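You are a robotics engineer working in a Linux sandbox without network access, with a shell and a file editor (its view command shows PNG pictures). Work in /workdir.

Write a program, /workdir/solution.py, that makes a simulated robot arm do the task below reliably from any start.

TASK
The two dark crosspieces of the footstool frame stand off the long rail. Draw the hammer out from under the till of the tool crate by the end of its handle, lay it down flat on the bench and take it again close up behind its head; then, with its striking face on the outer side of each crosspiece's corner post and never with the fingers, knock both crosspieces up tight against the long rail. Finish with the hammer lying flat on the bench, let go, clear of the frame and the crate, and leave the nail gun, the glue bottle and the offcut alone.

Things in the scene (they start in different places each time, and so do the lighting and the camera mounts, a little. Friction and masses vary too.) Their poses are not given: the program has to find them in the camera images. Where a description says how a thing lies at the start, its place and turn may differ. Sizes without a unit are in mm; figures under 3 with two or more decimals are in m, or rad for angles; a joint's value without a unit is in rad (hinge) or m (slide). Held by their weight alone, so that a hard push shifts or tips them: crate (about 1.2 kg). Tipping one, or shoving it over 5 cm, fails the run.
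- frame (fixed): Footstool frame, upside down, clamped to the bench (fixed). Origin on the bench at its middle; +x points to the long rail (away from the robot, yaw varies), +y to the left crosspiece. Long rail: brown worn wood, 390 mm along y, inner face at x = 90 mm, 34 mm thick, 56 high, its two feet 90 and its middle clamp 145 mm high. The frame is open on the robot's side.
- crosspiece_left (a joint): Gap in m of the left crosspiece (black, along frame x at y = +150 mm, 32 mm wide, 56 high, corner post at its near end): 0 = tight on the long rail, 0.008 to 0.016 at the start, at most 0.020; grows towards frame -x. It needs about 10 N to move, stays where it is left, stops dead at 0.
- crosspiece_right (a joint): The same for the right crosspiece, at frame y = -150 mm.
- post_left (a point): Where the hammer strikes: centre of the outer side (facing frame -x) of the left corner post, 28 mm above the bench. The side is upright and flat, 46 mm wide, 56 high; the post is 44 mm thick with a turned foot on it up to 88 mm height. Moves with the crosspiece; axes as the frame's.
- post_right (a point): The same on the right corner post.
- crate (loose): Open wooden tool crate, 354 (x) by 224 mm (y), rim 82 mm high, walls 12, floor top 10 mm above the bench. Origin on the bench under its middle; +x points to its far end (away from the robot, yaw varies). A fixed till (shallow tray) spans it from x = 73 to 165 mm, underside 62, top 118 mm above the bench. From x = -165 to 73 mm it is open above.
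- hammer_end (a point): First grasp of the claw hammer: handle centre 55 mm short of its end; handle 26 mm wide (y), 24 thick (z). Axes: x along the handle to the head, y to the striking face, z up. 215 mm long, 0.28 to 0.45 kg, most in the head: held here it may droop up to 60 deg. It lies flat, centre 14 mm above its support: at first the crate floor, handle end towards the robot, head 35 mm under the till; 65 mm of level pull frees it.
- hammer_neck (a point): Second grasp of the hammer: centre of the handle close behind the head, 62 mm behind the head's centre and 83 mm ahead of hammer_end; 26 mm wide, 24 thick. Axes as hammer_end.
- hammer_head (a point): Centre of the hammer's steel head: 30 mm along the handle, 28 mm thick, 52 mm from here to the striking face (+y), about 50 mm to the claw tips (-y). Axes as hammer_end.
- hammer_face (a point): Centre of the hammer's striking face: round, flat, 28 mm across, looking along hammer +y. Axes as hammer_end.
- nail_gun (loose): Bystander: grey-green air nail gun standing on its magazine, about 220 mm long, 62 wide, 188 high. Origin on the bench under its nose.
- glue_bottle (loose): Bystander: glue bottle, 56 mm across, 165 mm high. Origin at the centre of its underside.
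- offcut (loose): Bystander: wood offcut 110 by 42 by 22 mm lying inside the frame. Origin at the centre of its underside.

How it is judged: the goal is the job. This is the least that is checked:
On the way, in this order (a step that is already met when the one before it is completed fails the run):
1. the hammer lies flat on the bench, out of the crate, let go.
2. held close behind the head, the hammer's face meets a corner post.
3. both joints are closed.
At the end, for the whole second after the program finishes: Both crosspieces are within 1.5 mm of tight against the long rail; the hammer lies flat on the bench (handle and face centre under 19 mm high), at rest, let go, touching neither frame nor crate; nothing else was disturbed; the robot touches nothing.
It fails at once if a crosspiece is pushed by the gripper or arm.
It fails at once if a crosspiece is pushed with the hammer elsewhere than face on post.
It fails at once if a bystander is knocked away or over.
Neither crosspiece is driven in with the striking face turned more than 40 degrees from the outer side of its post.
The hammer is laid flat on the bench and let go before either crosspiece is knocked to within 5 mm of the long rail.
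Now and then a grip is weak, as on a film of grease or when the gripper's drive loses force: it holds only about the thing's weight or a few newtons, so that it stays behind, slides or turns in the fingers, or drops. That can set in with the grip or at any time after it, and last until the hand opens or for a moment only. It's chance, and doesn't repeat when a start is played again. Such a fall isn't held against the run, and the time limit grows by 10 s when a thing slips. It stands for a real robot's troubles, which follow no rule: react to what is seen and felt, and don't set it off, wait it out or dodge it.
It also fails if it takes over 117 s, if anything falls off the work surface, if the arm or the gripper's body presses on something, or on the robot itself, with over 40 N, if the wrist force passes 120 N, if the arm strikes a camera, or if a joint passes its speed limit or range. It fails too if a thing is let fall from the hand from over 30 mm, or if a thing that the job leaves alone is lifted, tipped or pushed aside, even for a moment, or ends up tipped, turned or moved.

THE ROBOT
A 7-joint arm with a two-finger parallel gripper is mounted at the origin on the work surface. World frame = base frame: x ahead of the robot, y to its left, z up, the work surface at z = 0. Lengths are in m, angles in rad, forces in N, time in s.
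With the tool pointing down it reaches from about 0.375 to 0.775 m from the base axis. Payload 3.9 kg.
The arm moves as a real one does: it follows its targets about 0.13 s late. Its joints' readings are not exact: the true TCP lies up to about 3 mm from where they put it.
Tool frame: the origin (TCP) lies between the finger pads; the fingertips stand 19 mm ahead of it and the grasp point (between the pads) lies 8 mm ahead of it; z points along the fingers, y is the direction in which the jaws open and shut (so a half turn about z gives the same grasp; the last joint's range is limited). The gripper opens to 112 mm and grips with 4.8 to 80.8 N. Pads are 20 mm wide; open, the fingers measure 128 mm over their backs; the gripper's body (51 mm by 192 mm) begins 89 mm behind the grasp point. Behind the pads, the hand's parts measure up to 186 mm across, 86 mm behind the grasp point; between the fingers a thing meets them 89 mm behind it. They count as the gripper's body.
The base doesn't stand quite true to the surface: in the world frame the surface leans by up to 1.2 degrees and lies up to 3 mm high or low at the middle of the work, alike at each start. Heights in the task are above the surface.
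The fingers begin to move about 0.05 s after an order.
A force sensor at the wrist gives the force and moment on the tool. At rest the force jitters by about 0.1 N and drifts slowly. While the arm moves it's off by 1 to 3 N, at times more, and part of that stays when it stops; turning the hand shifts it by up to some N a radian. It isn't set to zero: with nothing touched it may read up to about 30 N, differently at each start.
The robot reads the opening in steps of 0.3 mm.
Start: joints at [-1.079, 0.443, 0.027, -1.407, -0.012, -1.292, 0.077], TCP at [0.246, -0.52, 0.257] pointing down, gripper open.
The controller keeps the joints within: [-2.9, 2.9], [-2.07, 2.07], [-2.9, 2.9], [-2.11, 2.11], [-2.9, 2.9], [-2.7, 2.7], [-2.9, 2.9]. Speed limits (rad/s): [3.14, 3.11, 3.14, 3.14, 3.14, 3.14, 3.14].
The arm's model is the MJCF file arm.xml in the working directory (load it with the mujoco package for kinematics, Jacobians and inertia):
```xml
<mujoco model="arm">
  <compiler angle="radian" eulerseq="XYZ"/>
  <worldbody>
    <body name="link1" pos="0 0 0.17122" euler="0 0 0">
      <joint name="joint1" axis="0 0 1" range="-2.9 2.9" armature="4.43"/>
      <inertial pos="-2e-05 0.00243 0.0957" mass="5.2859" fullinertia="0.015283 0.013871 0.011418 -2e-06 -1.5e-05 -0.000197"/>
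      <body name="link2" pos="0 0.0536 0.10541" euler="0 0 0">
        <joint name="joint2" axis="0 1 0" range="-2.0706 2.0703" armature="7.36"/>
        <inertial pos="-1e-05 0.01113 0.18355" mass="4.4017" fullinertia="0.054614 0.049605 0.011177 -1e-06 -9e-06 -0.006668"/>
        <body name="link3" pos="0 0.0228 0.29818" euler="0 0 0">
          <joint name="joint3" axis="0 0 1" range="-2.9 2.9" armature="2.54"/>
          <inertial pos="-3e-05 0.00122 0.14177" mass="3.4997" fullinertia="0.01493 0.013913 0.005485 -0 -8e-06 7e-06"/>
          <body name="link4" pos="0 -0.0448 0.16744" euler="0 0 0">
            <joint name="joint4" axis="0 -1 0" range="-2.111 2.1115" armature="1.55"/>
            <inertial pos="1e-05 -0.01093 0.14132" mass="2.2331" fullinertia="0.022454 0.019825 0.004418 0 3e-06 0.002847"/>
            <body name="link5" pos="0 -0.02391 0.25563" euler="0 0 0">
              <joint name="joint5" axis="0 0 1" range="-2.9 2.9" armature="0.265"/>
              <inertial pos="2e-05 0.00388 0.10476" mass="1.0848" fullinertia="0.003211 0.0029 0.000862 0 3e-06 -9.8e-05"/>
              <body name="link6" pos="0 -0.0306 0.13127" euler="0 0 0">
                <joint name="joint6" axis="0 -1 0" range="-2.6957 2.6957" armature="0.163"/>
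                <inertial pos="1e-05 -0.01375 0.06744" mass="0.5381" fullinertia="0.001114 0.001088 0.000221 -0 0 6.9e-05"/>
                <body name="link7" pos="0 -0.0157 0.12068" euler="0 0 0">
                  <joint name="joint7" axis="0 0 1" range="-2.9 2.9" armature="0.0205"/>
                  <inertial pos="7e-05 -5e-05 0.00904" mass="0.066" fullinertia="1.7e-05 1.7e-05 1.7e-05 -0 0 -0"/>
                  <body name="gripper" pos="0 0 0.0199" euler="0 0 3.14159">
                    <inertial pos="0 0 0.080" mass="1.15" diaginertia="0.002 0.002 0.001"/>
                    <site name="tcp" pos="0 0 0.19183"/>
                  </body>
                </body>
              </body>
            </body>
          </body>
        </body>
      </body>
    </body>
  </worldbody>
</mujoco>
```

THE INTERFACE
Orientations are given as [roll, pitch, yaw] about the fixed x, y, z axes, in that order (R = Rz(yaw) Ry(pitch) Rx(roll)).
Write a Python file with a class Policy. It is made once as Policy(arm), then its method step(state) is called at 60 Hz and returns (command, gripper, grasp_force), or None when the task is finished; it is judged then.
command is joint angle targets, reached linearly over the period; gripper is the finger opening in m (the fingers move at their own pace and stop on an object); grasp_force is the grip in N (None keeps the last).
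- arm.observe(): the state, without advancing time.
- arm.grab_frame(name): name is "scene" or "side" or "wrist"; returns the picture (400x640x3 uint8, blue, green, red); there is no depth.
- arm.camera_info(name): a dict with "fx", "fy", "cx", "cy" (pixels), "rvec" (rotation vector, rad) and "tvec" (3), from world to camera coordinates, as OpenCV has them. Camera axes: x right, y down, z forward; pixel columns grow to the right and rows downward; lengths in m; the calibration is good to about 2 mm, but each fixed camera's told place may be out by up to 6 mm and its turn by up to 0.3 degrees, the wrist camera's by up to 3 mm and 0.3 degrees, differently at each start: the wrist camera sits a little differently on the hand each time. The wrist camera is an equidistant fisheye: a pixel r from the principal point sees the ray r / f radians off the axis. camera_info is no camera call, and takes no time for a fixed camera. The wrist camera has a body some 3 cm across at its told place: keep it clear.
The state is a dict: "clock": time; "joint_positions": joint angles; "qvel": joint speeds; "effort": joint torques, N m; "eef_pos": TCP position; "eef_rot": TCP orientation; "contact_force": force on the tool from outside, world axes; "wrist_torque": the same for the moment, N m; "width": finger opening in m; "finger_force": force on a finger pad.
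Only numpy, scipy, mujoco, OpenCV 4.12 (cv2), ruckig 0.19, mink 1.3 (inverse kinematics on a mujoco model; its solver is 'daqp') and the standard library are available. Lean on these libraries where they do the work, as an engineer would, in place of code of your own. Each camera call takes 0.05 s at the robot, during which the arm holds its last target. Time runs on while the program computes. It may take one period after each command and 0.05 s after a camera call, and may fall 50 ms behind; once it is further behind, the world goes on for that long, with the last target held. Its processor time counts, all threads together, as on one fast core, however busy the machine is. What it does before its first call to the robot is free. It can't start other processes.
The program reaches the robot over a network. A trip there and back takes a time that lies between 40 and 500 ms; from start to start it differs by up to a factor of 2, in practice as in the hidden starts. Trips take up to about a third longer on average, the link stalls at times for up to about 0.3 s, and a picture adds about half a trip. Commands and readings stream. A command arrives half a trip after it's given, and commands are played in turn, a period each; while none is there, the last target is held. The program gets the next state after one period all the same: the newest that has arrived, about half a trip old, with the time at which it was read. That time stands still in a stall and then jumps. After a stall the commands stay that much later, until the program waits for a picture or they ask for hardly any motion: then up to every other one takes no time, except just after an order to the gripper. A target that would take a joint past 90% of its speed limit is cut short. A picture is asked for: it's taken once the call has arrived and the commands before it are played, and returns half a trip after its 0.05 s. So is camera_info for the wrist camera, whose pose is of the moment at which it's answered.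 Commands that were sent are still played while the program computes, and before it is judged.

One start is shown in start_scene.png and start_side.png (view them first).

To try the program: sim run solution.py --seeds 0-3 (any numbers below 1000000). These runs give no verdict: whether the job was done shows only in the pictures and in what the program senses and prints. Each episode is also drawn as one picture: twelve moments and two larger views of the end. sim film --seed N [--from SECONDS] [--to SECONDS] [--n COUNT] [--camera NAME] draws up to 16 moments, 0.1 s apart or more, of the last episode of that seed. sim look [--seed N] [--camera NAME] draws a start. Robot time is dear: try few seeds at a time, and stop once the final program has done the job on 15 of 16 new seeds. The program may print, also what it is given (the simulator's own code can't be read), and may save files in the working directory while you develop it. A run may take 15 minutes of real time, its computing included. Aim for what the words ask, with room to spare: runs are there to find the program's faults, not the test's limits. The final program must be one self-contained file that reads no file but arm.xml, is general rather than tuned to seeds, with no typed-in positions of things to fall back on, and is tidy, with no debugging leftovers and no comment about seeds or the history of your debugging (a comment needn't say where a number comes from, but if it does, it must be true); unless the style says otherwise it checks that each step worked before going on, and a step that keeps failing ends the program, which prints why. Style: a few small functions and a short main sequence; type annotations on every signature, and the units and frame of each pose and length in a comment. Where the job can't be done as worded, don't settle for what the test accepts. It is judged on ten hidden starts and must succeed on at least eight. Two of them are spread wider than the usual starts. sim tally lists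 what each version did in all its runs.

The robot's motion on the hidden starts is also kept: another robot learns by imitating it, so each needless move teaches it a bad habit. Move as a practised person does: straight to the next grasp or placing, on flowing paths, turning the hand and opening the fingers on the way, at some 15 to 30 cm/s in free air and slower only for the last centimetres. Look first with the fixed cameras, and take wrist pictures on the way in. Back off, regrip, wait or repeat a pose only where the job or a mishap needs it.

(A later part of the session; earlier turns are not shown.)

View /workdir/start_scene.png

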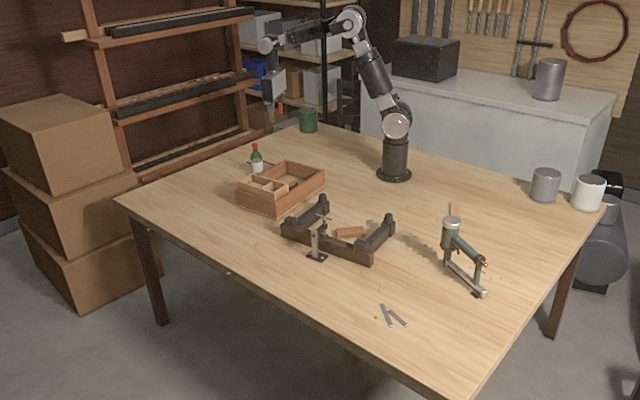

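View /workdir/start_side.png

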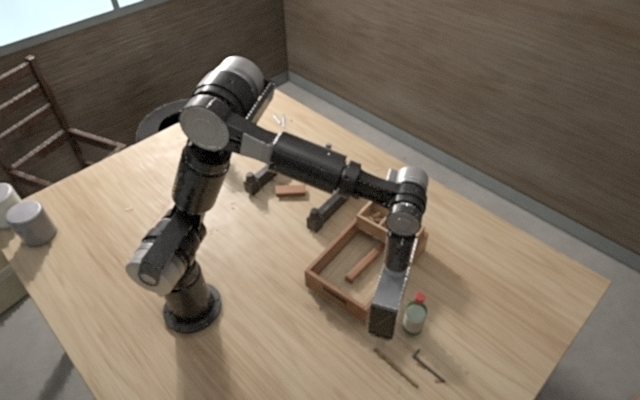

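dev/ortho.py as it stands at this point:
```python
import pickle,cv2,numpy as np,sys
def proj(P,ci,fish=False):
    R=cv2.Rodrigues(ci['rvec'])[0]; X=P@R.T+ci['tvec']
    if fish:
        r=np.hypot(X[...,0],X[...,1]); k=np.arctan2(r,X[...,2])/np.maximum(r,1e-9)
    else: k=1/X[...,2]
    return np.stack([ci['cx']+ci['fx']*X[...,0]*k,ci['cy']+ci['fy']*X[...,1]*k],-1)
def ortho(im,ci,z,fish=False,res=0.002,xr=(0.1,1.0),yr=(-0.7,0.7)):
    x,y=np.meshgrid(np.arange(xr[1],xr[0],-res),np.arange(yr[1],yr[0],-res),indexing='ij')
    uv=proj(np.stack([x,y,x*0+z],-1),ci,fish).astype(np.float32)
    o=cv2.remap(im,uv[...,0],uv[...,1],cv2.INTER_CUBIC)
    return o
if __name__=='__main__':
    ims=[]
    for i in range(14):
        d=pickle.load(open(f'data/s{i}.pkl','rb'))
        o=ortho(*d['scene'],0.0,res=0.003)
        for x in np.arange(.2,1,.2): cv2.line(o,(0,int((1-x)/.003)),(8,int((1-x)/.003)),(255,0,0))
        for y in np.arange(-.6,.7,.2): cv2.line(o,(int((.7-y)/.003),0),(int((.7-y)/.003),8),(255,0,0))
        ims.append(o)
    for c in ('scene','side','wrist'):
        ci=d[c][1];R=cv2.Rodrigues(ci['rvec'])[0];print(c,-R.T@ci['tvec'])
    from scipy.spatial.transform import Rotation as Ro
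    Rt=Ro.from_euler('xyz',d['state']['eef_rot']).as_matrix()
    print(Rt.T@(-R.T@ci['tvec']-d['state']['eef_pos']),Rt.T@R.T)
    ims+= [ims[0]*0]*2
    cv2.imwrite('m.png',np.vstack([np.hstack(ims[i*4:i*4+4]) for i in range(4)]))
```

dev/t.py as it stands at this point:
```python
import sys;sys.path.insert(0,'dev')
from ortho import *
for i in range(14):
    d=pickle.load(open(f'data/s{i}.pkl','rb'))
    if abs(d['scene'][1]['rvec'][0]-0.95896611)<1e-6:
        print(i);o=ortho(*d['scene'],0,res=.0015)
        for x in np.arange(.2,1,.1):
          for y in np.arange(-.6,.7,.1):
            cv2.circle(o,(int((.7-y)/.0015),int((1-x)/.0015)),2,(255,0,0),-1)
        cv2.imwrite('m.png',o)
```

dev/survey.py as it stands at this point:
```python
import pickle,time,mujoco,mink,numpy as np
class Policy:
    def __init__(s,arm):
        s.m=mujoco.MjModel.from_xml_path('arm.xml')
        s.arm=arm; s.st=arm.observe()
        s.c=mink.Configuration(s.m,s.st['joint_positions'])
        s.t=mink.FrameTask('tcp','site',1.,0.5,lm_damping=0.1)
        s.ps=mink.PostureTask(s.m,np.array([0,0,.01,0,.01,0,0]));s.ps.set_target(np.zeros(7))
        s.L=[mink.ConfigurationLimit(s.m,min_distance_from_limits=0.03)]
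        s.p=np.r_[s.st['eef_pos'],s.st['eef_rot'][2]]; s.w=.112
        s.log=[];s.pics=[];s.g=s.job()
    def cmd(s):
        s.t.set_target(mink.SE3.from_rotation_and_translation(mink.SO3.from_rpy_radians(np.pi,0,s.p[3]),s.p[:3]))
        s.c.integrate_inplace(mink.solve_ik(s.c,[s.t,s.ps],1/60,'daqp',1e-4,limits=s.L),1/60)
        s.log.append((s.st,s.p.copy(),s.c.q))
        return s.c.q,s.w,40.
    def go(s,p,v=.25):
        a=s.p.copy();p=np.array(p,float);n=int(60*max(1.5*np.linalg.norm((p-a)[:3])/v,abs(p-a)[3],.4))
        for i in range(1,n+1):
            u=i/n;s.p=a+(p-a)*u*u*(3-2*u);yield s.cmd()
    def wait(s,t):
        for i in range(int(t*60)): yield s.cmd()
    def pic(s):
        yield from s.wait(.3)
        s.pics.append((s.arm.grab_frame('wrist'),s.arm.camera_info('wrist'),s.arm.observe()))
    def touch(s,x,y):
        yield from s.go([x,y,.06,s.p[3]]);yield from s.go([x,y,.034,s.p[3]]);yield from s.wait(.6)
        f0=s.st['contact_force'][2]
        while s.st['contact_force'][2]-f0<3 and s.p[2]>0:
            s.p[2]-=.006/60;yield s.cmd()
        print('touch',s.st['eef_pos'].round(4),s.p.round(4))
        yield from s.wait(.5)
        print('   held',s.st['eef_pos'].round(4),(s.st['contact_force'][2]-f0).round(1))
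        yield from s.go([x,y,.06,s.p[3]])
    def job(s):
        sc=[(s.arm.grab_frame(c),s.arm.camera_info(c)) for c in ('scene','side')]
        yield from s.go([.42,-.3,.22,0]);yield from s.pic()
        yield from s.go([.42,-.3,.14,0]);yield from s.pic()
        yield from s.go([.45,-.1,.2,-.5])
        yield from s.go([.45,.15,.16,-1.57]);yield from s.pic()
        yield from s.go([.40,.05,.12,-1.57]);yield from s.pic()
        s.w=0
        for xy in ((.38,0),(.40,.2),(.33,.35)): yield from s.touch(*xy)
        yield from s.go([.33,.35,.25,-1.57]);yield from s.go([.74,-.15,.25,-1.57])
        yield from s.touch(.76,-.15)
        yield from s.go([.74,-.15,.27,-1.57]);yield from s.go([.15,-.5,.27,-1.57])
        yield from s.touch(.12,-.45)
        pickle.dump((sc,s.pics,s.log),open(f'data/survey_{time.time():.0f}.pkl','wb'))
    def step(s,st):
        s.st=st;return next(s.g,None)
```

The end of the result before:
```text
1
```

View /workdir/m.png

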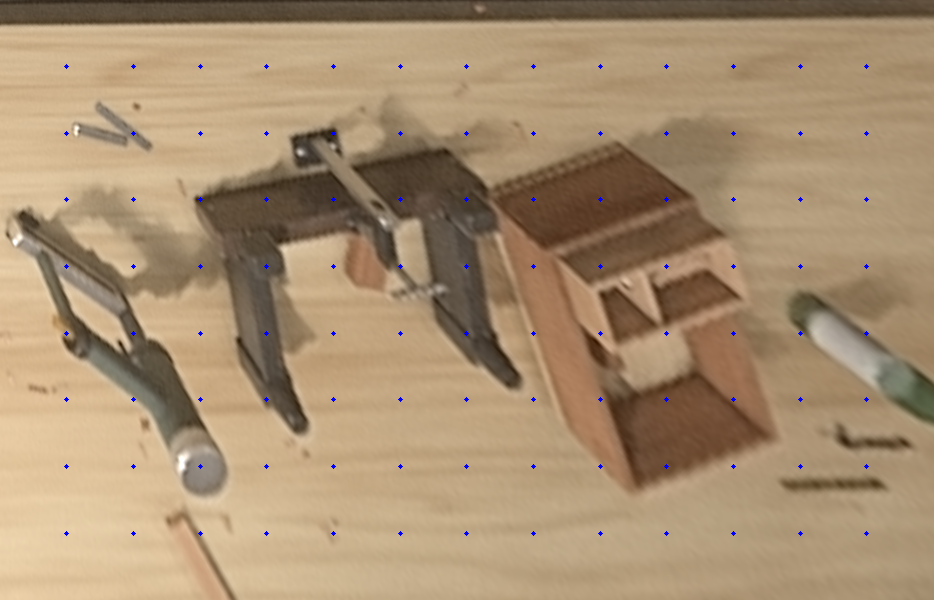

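```bash
cd /workdir; python - <<'E'
s=open('dev/survey.py').read()
a=s.index("        yield from s.go([.42,-.3,.22,0])"); b=s.index("        pickle.dump")
s=s[:a]+'''        s.w=0
        yield from s.touch(.28,-.38)
        yield from s.go([.28,-.38,.25,-.5]);yield from s.go([.68,-.38,.25,.3])
        yield from s.touch(.68,-.38)
        s.w=.06
        yield from s.go([.68,-.38,.25,.3])
        yield from s.go([.53,-.19,.2,0.3]);yield from s.pic()
        yield from s.go([.53,-.19,.12,0.3]);yield from s.pic()
        yield from s.go([.45,-.1,.2,-.5])
        yield from s.go([.42,.25,.14,-1.3]);yield from s.pic()
        yield from s.go([.46,.12,.08,-1.3]);yield from s.pic()
'''+s[b:]
s=s.replace("s.p[2]-=.006/60","s.p[2]-=.004/60").replace("[x,y,.034,","[x,y,.027,")
open('dev/survey.py','w').write(s)
E
sim run dev/survey.py --seeds 0; python -c "
import pickle,glob,cv2,numpy as np
sc,p,l=pickle.load(open(glob.glob('data/survey*')[0],'rb'))
im=[cv2.resize(x[0],None,fx=1.5,fy=1.5) for x in p]
cv2.imwrite('m.png',np.vstack([np.hstack(im[:2]),np.hstack(im[2:])]))"
```

View /workdir/m.png

```text
seed 0: ran (29.42 s)
  peaks (forces smoothed over 0.04 s; joint_speed as a share of its limit): {'wrist_N': 28.32, 'joint_speed': 0.46}
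  printed:
    touch [ 0.2801 -0.3799  0.02  ] [ 0.28   -0.38    0.018  -1.1279]
       held [ 0.2801 -0.3799  0.0199] 28.2
    touch [ 0.6801 -0.3798  0.0176] [ 0.68   -0.38    0.0151  0.3   ]
       held [ 0.6801 -0.3798  0.0175] 11.5
seed 0 drawn, picture: /workdir/pics/film_17_0.png
1 run
```

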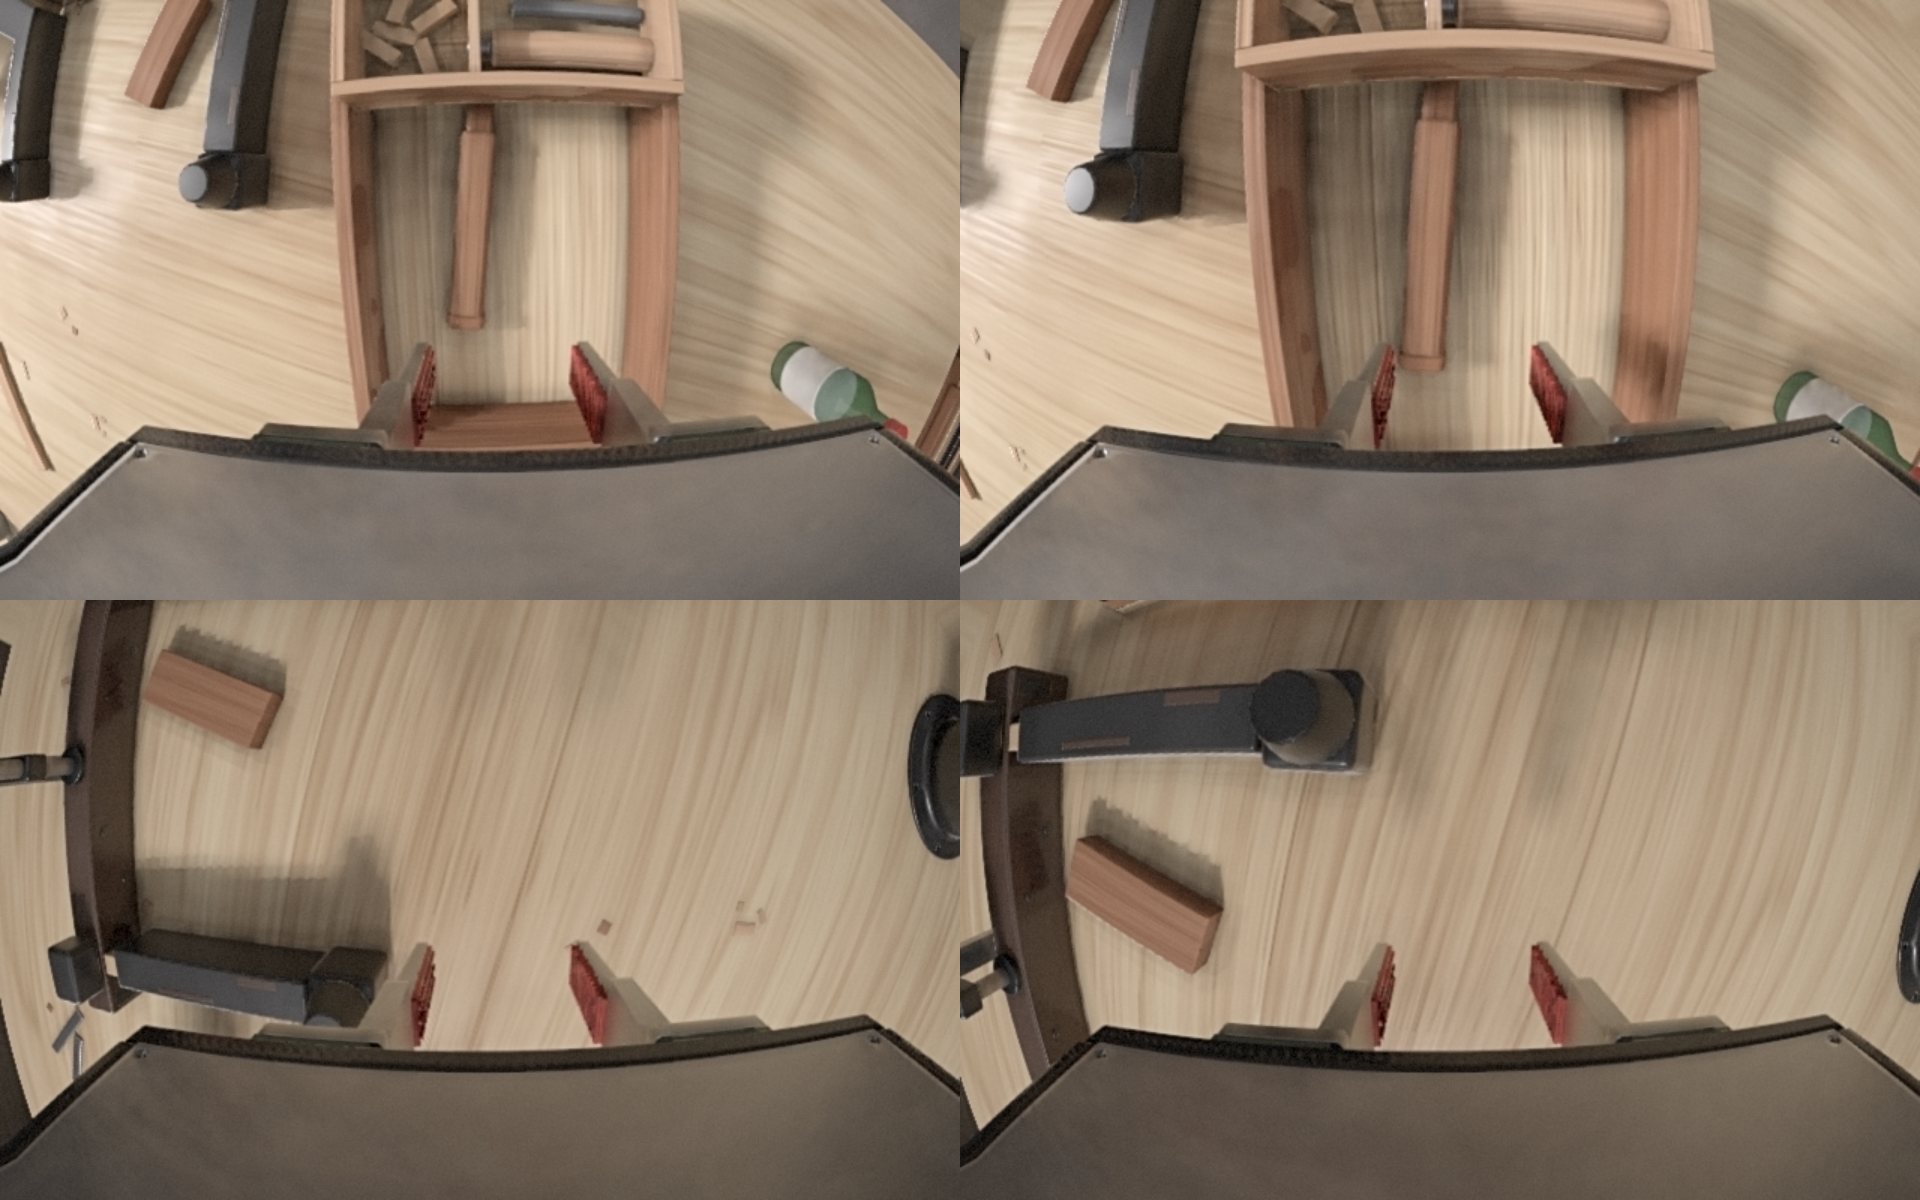

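```bash
cd /workdir; cat > dev/t.py <<'E'
import sys;sys.path.insert(0,'dev')
from ortho import *
import glob
P=np.array([(.3808,0,3.25),(.40,.2,4.6),(.33,.35,6.2),(.28,-.38,1.0),(.68,-.38,-1.4)])
A=np.c_[np.ones(5),P[:,:2]];c=np.linalg.lstsq(A,P[:,2])[0];print(c,A@c-P[:,2])
def feat(im,ci,fish):
    o=ortho(im,ci,0,fish,res=.01,xr=(.3,.8),yr=(-.5,.5)).reshape(-1,3);o=o[o.sum(1)>0]
    d=np.log(im+8.)-np.log(np.percentile(o,65,axis=0)+8.)
    return np.dstack([np.clip((d[...,0]-d[...,2])/.4,0,1),np.clip(-d[...,2]/1.2,0,1),np.clip((d[...,2]-d[...,1])/.3,0,1)])*255
o=[]
for i in (0,1,4,5,10,12,13,7):
    d=pickle.load(open(f'data/s{i}.pkl','rb'))
    o.append(cv2.resize(feat(*d['scene'],False)[130:330,200:520],(640,400)))
sc,p,l=pickle.load(open(glob.glob('data/survey*')[0],'rb'))
o+=[feat(x[0],x[1],True) for x in p]
cv2.imwrite('m.png',np.vstack([np.hstack(o[i*3:i*3+3]) for i in range(4)]))
from scipy.spatial.transform import Rotation as Ro
np.set_printoptions(precision=5,suppress=True)
for im,ci,st in p:
    R=cv2.Rodrigues(ci['rvec'])[0];Rt=Ro.from_euler('xyz',st['eef_rot']).as_matrix()
    print(Rt.T@(-R.T@ci['tvec']-st['eef_pos']),Ro.from_matrix(Rt.T@R.T).as_rotvec())
for i in range(0,14,3):
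    d=pickle.load(open(f'data/s{i}.pkl','rb'));ci=d['wrist'][1];st=d['state']
    R=cv2.Rodrigues(ci['rvec'])[0];Rt=Ro.from_euler('xyz',st['eef_rot']).as_matrix()
    print(Rt.T@(-R.T@ci['tvec']-st['eef_pos']),Ro.from_matrix(Rt.T@R.T).as_rotvec())
import matplotlib
E
python dev/t.py
```

View /workdir/m.png

```text
[ 5.53682741 -6.01626001  7.5031707 ] [-0.0041644   0.03095755 -0.02242864  0.00106974 -0.00543426]
[ 0.07583 -0.00761 -0.17099] [-0.19822 -0.19879  1.56182]
[ 0.07584 -0.00762 -0.171  ] [-0.1982  -0.19876  1.56181]
[ 0.07584 -0.00759 -0.17099] [-0.19823 -0.19877  1.56184]
[ 0.07583 -0.00761 -0.17099] [-0.1982  -0.1988   1.56181]
[ 0.07583 -0.00761 -0.17099] [-0.19821 -0.19879  1.56182]
[ 0.07583 -0.00761 -0.17099] [-0.19821 -0.1988   1.56182]
[ 0.07584 -0.00762 -0.17099] [-0.1982  -0.19878  1.56182]
[ 0.07583 -0.00761 -0.17098] [-0.19822 -0.1988   1.56181]
[ 0.07583 -0.00761 -0.17099] [-0.19821 -0.19879  1.56182]
[ WARN:0@1.076] global loadsave.cpp:1063 imwrite_ Unsupported depth image for selected encoder is fallbacked to CV_8U.
Traceback (most recent call last):
  File "/workdir/dev/t.py", line 26, in <module>
    import matplotlib
ModuleNotFoundError: No module named 'matplotlib'
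```

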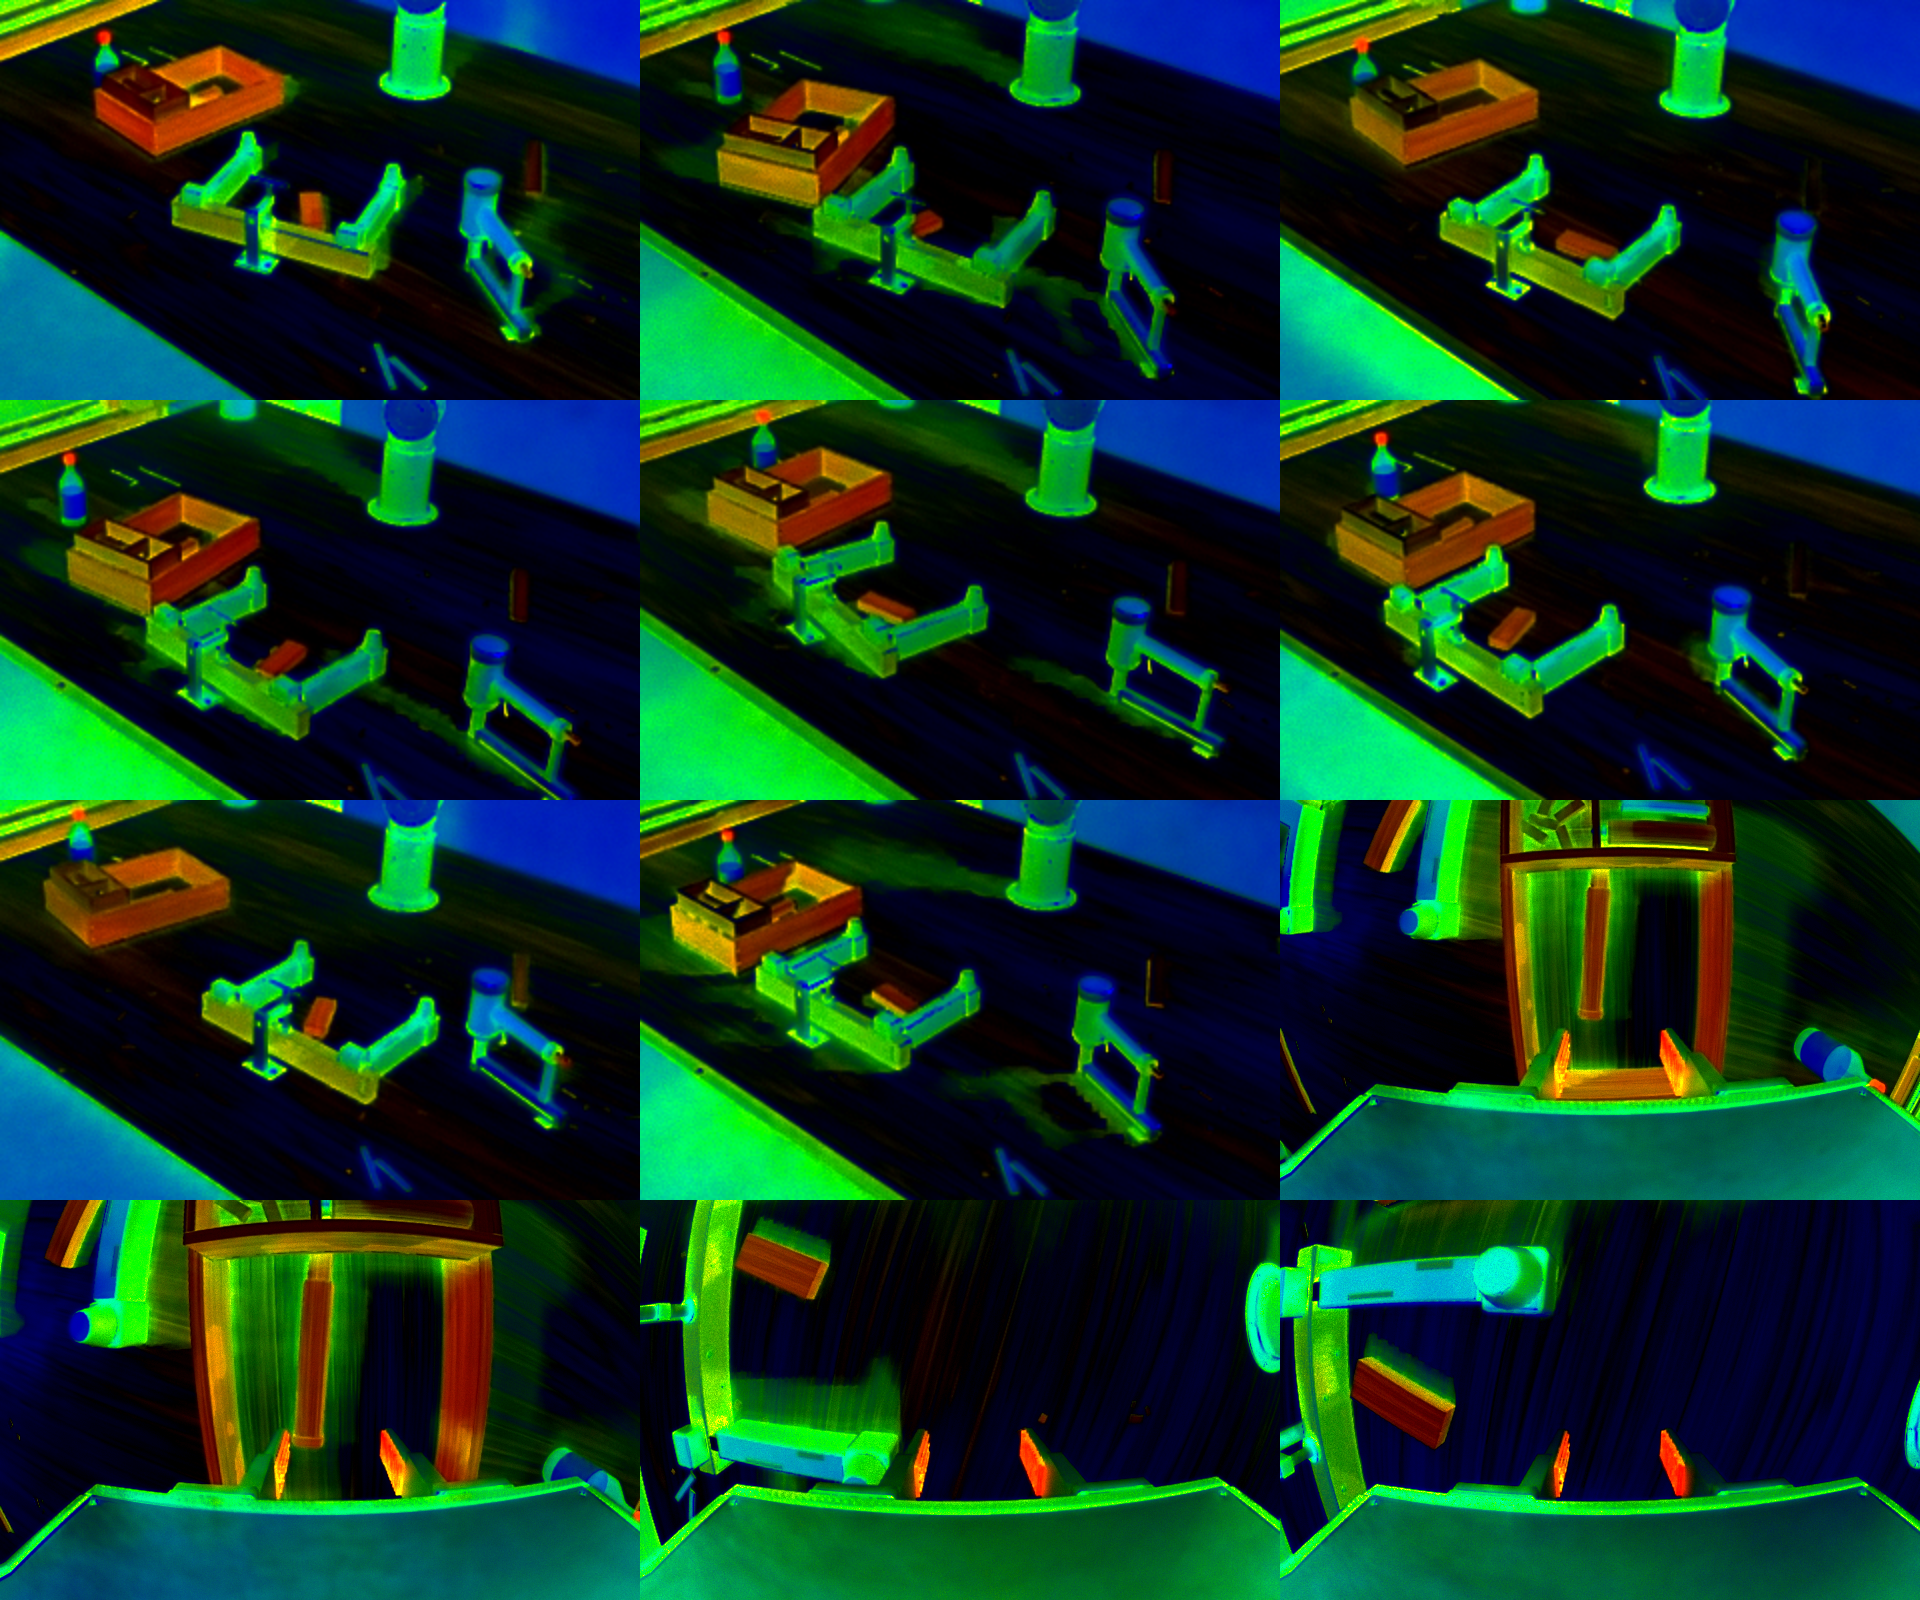

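```bash
cd /workdir; cat > dev/vis.py <<'E'
from __future__ import annotations
from collections.abc import Callable, Generator
from typing import Any
import cv2, numpy as np
from scipy.optimize import least_squares
from scipy.spatial.transform import Rotation
Array=np.ndarray

def rigid(position, rotvec):
    m=np.eye(4); m[:3,:3]=Rotation.from_rotvec(rotvec).as_matrix(); m[:3,3]=position; return m
def apply(m,p): return p@m[:3,:3].T+m[:3,3]
def matrix(pose): return rigid(pose[:3],(0,0,pose[3]))
BENCH=rigid((0,0,.0055),(.0075,.0060,0))

def boxes(*rows): return np.array(rows,float).reshape(-1,3,2)/1000
POST_X=-110
RAIL=boxes((90,124,-195,195,0,56))
def crosspiece(y,gap):
    b=boxes((POST_X+44,90,y-16,y+16,0,56),(POST_X,POST_X+44,y-23,y+23,0,56)); b[:,0]-=gap; return b
CRATE=boxes((-177,177,100,112,10,82),(-177,177,-112,-100,10,82),(-177,-165,-100,100,10,82),(165,177,-100,100,10,82),(73,165,-100,100,62,118))

class View:
    def __init__(s,image,info,world_to_cam=None,fisheye=False):
        s.image=image; s.info=info; s.fisheye=fisheye
        s.to_camera=rigid(info['tvec'],info['rvec'])@BENCH
        s.eye=np.linalg.inv(s.to_camera)[:3,3]
        s.log=np.log(cv2.GaussianBlur(image.astype(np.float32),(0,0),.7)+8)
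    def project(s,p):
        x,y,z=np.moveaxis(apply(s.to_camera,p),-1,0)
        r=np.hypot(x,y)+1e-9
        k=np.arctan2(r,z)/r if s.fisheye else 1/z
        return np.stack([s.info['cx']+s.info['fx']*k*x,s.info['cy']+s.info['fy']*k*y],-1)
    def sample(s,uv):
        return cv2.remap(s.log,uv.astype(np.float32),None,cv2.INTER_LINEAR,borderMode=cv2.BORDER_REPLICATE)

def hidden(eye,pts,bx):
    d=(pts-eye)[:,None,:,None]
    t=(bx+[.0004,-.0004]-eye[:,None])/np.where(abs(d)<1e-9,1e-9,d)
    near,far=t.min(-1).max(-1),t.max(-1).min(-1)
    return ((near<far)&(near<1)&(far>0)).any(1)
def edges(bx,step):
    P,D=[],[]
    for b in bx:
        for a in range(3):
            n=max(1,round((b[a,1]-b[a,0])/step))
            ax=list(b); ax[a]=np.linspace(*b[a],2*n+1)[1::2]
            g=np.stack(np.meshgrid(*ax),-1).reshape(-1,3); P.append(g); D.append(np.tile(np.eye(3)[a],(len(g),1)))
    return np.vstack(P),np.vstack(D)
def draw(v,bx,T,img,k=1,col=(0,255,0)):
    P,D=edges(bx,.004)
    P=P[~hidden(apply(np.linalg.inv(T),v.eye),P,bx)]
    for u in v.project(apply(T,P)): cv2.circle(img,tuple(np.int32((u+.5)*k)),1,col,-1)
E
cat > dev/t.py <<'E'
import sys;sys.path.insert(0,'dev')
from vis import *
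import pickle,glob
print(apply(BENCH,np.array([[.68,-.38,0],[.33,.35,0]])))
sc,p,l=pickle.load(open(glob.glob('data/survey*')[0],'rb'))
def plan(v,z,c,yaw,half=(.2,.25),res=.0006):
    x,y=np.meshgrid(np.arange(half[0],-half[0],-res),np.arange(half[1],-half[1],-res),indexing='ij')
    P=apply(matrix((*c,0,yaw)),np.stack([x,y,x*0+z],-1))
    o=cv2.remap(v.image,v.project(P).astype(np.float32),None,cv2.INTER_CUBIC)
    for a in np.arange(-.2,.21,.05):
        for b in np.arange(-.25,.26,.05): cv2.circle(o,(int((half[1]-b)/res),int((half[0]-a)/res)),2,(255,0,0) if abs(a*b)>1e-6 else (0,0,255),-1)
    return o
V=[View(x[0],x[1],fisheye=True) for x in p]
o=[plan(V[0],.056,(.63,.17),.2),plan(V[3],.056,(.63,.17),.2),plan(V[2],.056,(.63,.17),.2),plan(V[1],.036,(.585,-.175),.31)]
cv2.imwrite('m.png',np.vstack([np.hstack(o[:2]),np.hstack(o[2:])]))
E
python dev/t.py
```

View /workdir/m.png

```text
[[ 0.67997921 -0.37997401 -0.00142989]
 [ 0.33000193  0.34999758  0.00614499]]
```

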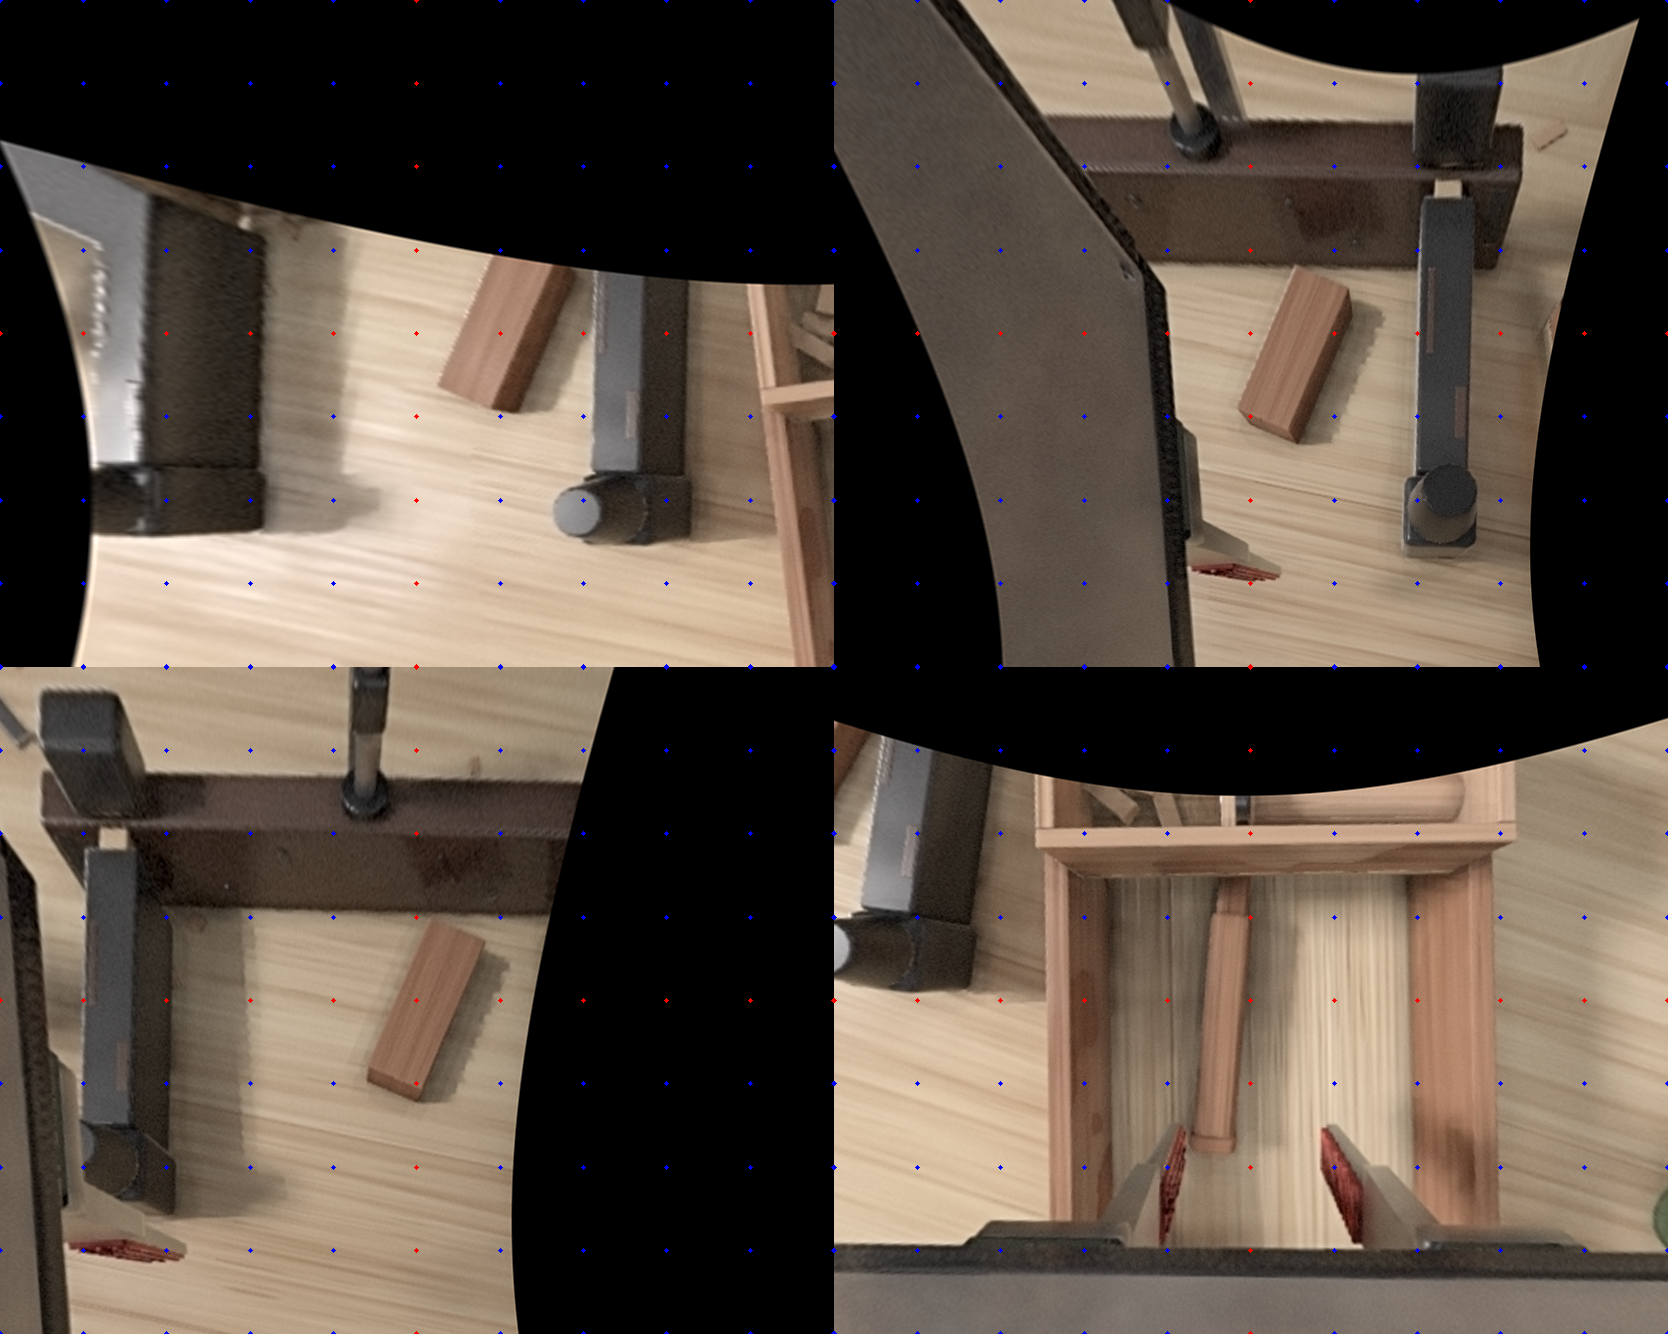

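```bash
cd /workdir; cat > dev/exp1.py <<'E'
import pickle,time,mujoco,mink,numpy as np
from scipy.spatial.transform import Rotation
def rigid(position, rotvec):
    m=np.eye(4); m[:3,:3]=Rotation.from_rotvec(rotvec).as_matrix(); m[:3,3]=position; return m
def apply(m,p): return p@m[:3,:3].T+m[:3,3]
def matrix(pose): return rigid(pose[:3],(0,0,pose[3]))
BENCH=rigid((0,0,.0055),(.0075,.0060,0))
TCP=rigid((0,0,.008),(np.pi,0,0))
def at(p,x=0,y=0,z=0,yaw=0): return np.r_[apply(matrix(p),np.array([x,y,z])),p[3]+yaw]
class Policy:
    def __init__(s,arm):
        s.m=mujoco.MjModel.from_xml_path('arm.xml')
        s.arm=arm; s.st=arm.observe()
        s.c=mink.Configuration(s.m,s.st['joint_positions'])
        s.t=mink.FrameTask('tcp','site',1.,0.5,lm_damping=0.1)
        s.ps=mink.PostureTask(s.m,np.array([0,0,.01,0,.01,0,0]));s.ps.set_target(np.zeros(7))
        s.L=[mink.ConfigurationLimit(s.m,min_distance_from_limits=0.03)]
        s.p=np.r_[s.st['eef_pos']-[0,0,.008],s.st['eef_rot'][2]]; s.w=.06;s.f=80.;s.tag=''
        s.log=[];s.pics=[];s.g=s.job()
    def cmd(s):
        s.t.set_target(mink.SE3.from_matrix(BENCH@matrix(s.p)@TCP))
        s.c.integrate_inplace(mink.solve_ik(s.c,[s.t,s.ps],1/60,'daqp',1e-4,limits=s.L),1/60)
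        s.log.append((s.st,s.p.copy(),s.c.q,s.tag))
        return s.c.q,s.w,s.f
    def go(s,*legs,ramp=.45):
        path=[s.p]
        for p,v in legs:
            d=p-path[-1];n=int(np.ceil(60*max(np.linalg.norm(d[:3])/v,abs(d[3])/1.3)))+1
            path.extend(np.linspace(path[-1],p,n)[1:])
        k=np.hanning(int(ramp*60)+2)[1:-1];k/=k.sum()
        P=np.pad(np.array(path),((len(k)-1,)*2,(0,0)),'edge')
        for s.p in np.stack([np.convolve(c,k,'valid') for c in P.T],1): yield s.cmd()
    def wait(s,t):
        for i in range(int(t*60)): yield s.cmd()
    def pic(s,other=False):
        yield from s.wait(.2)
        s.pics.append((s.arm.grab_frame('wrist'),s.arm.camera_info('wrist'),s.arm.observe()))
        if other: s.pics.append((s.arm.grab_frame('side'),s.arm.camera_info('side'),s.arm.observe()))
        pickle.dump((s.pics,s.log),open(f'data/exp1.pkl','wb'))
    def job(s):
        C=np.array([.585,-.175,0,.31]);g=at(C,-.036,.018,.026,-.069)
        F=at(np.array([.63,.17,0,.2]),.006,.032,0,-.018)
        yield from s.go((at(g,z=.17),.25),(at(g,z=.03),.2),(g,.08))
        s.tag='close';s.w=0;yield from s.wait(1.)
        s.tag='pull';g=at(g,-.062,0,.003);yield from s.go((g,.1));yield from s.pic()
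        s.tag='lift';yield from s.go((at(g,z=.2),.15));yield from s.pic(True)
        L=at(F,-.24,.12,.016,-np.pi/2)
        s.tag='carry';yield from s.go((at(L,z=.2),.25));yield from s.pic(True)
        s.tag='lay';yield from s.go((at(L,z=.02),.12));s.f=15.;yield from s.go((L,.05));yield from s.pic()
        s.tag='open';s.w=.06;yield from s.wait(.6)
        N=at(L,.083)
        yield from s.go((at(L,.04,0,.06),.15));yield from s.pic()
        yield from s.go((N,.1));s.f=80.;s.w=0;s.tag='close2';yield from s.wait(1.)
        for y in (.15,-.15):
            S=at(F,-.119-.052,y+.062,.030,-np.pi/2)
            s.tag='to';yield from s.go((at(s.p,0,-.02,.015),.15),(at(S,0,-.04),.2));yield from s.pic()
            for d in (-.008,-.002,.002,.005):
                s.tag=f'hit {y} {d}'
                yield from s.go((at(S,0,d),.12),ramp=.15);yield from s.wait(.15);yield from s.go((at(S,0,-.03),.12),ramp=.2);yield from s.wait(.3)
            yield from s.pic()
    def step(s,st):
        s.st=st;return next(s.g,None)
E
sim run dev/exp1.py --seeds 0; python -c "
import pickle,glob,cv2,numpy as np
p,l=pickle.load(open('data/exp1.pkl','rb'))
im=[x[0] for x in p];im+=[im[0]*0]*(12-len(im))
cv2.imwrite('m.png',np.vstack([np.hstack(im[i*3:i*3+3]) for i in range(4)]))"
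```

View /workdir/m.png

```text
seed 0: ran (42.78 s, 0.05 s of it while the program computed)
  peaks (forces smoothed over 0.04 s; joint_speed as a share of its limit): {'wrist_N': 33.75, 'joint_speed': 0.46}
seed 0 drawn, picture: /workdir/pics/film_18_0.png
1 run
```

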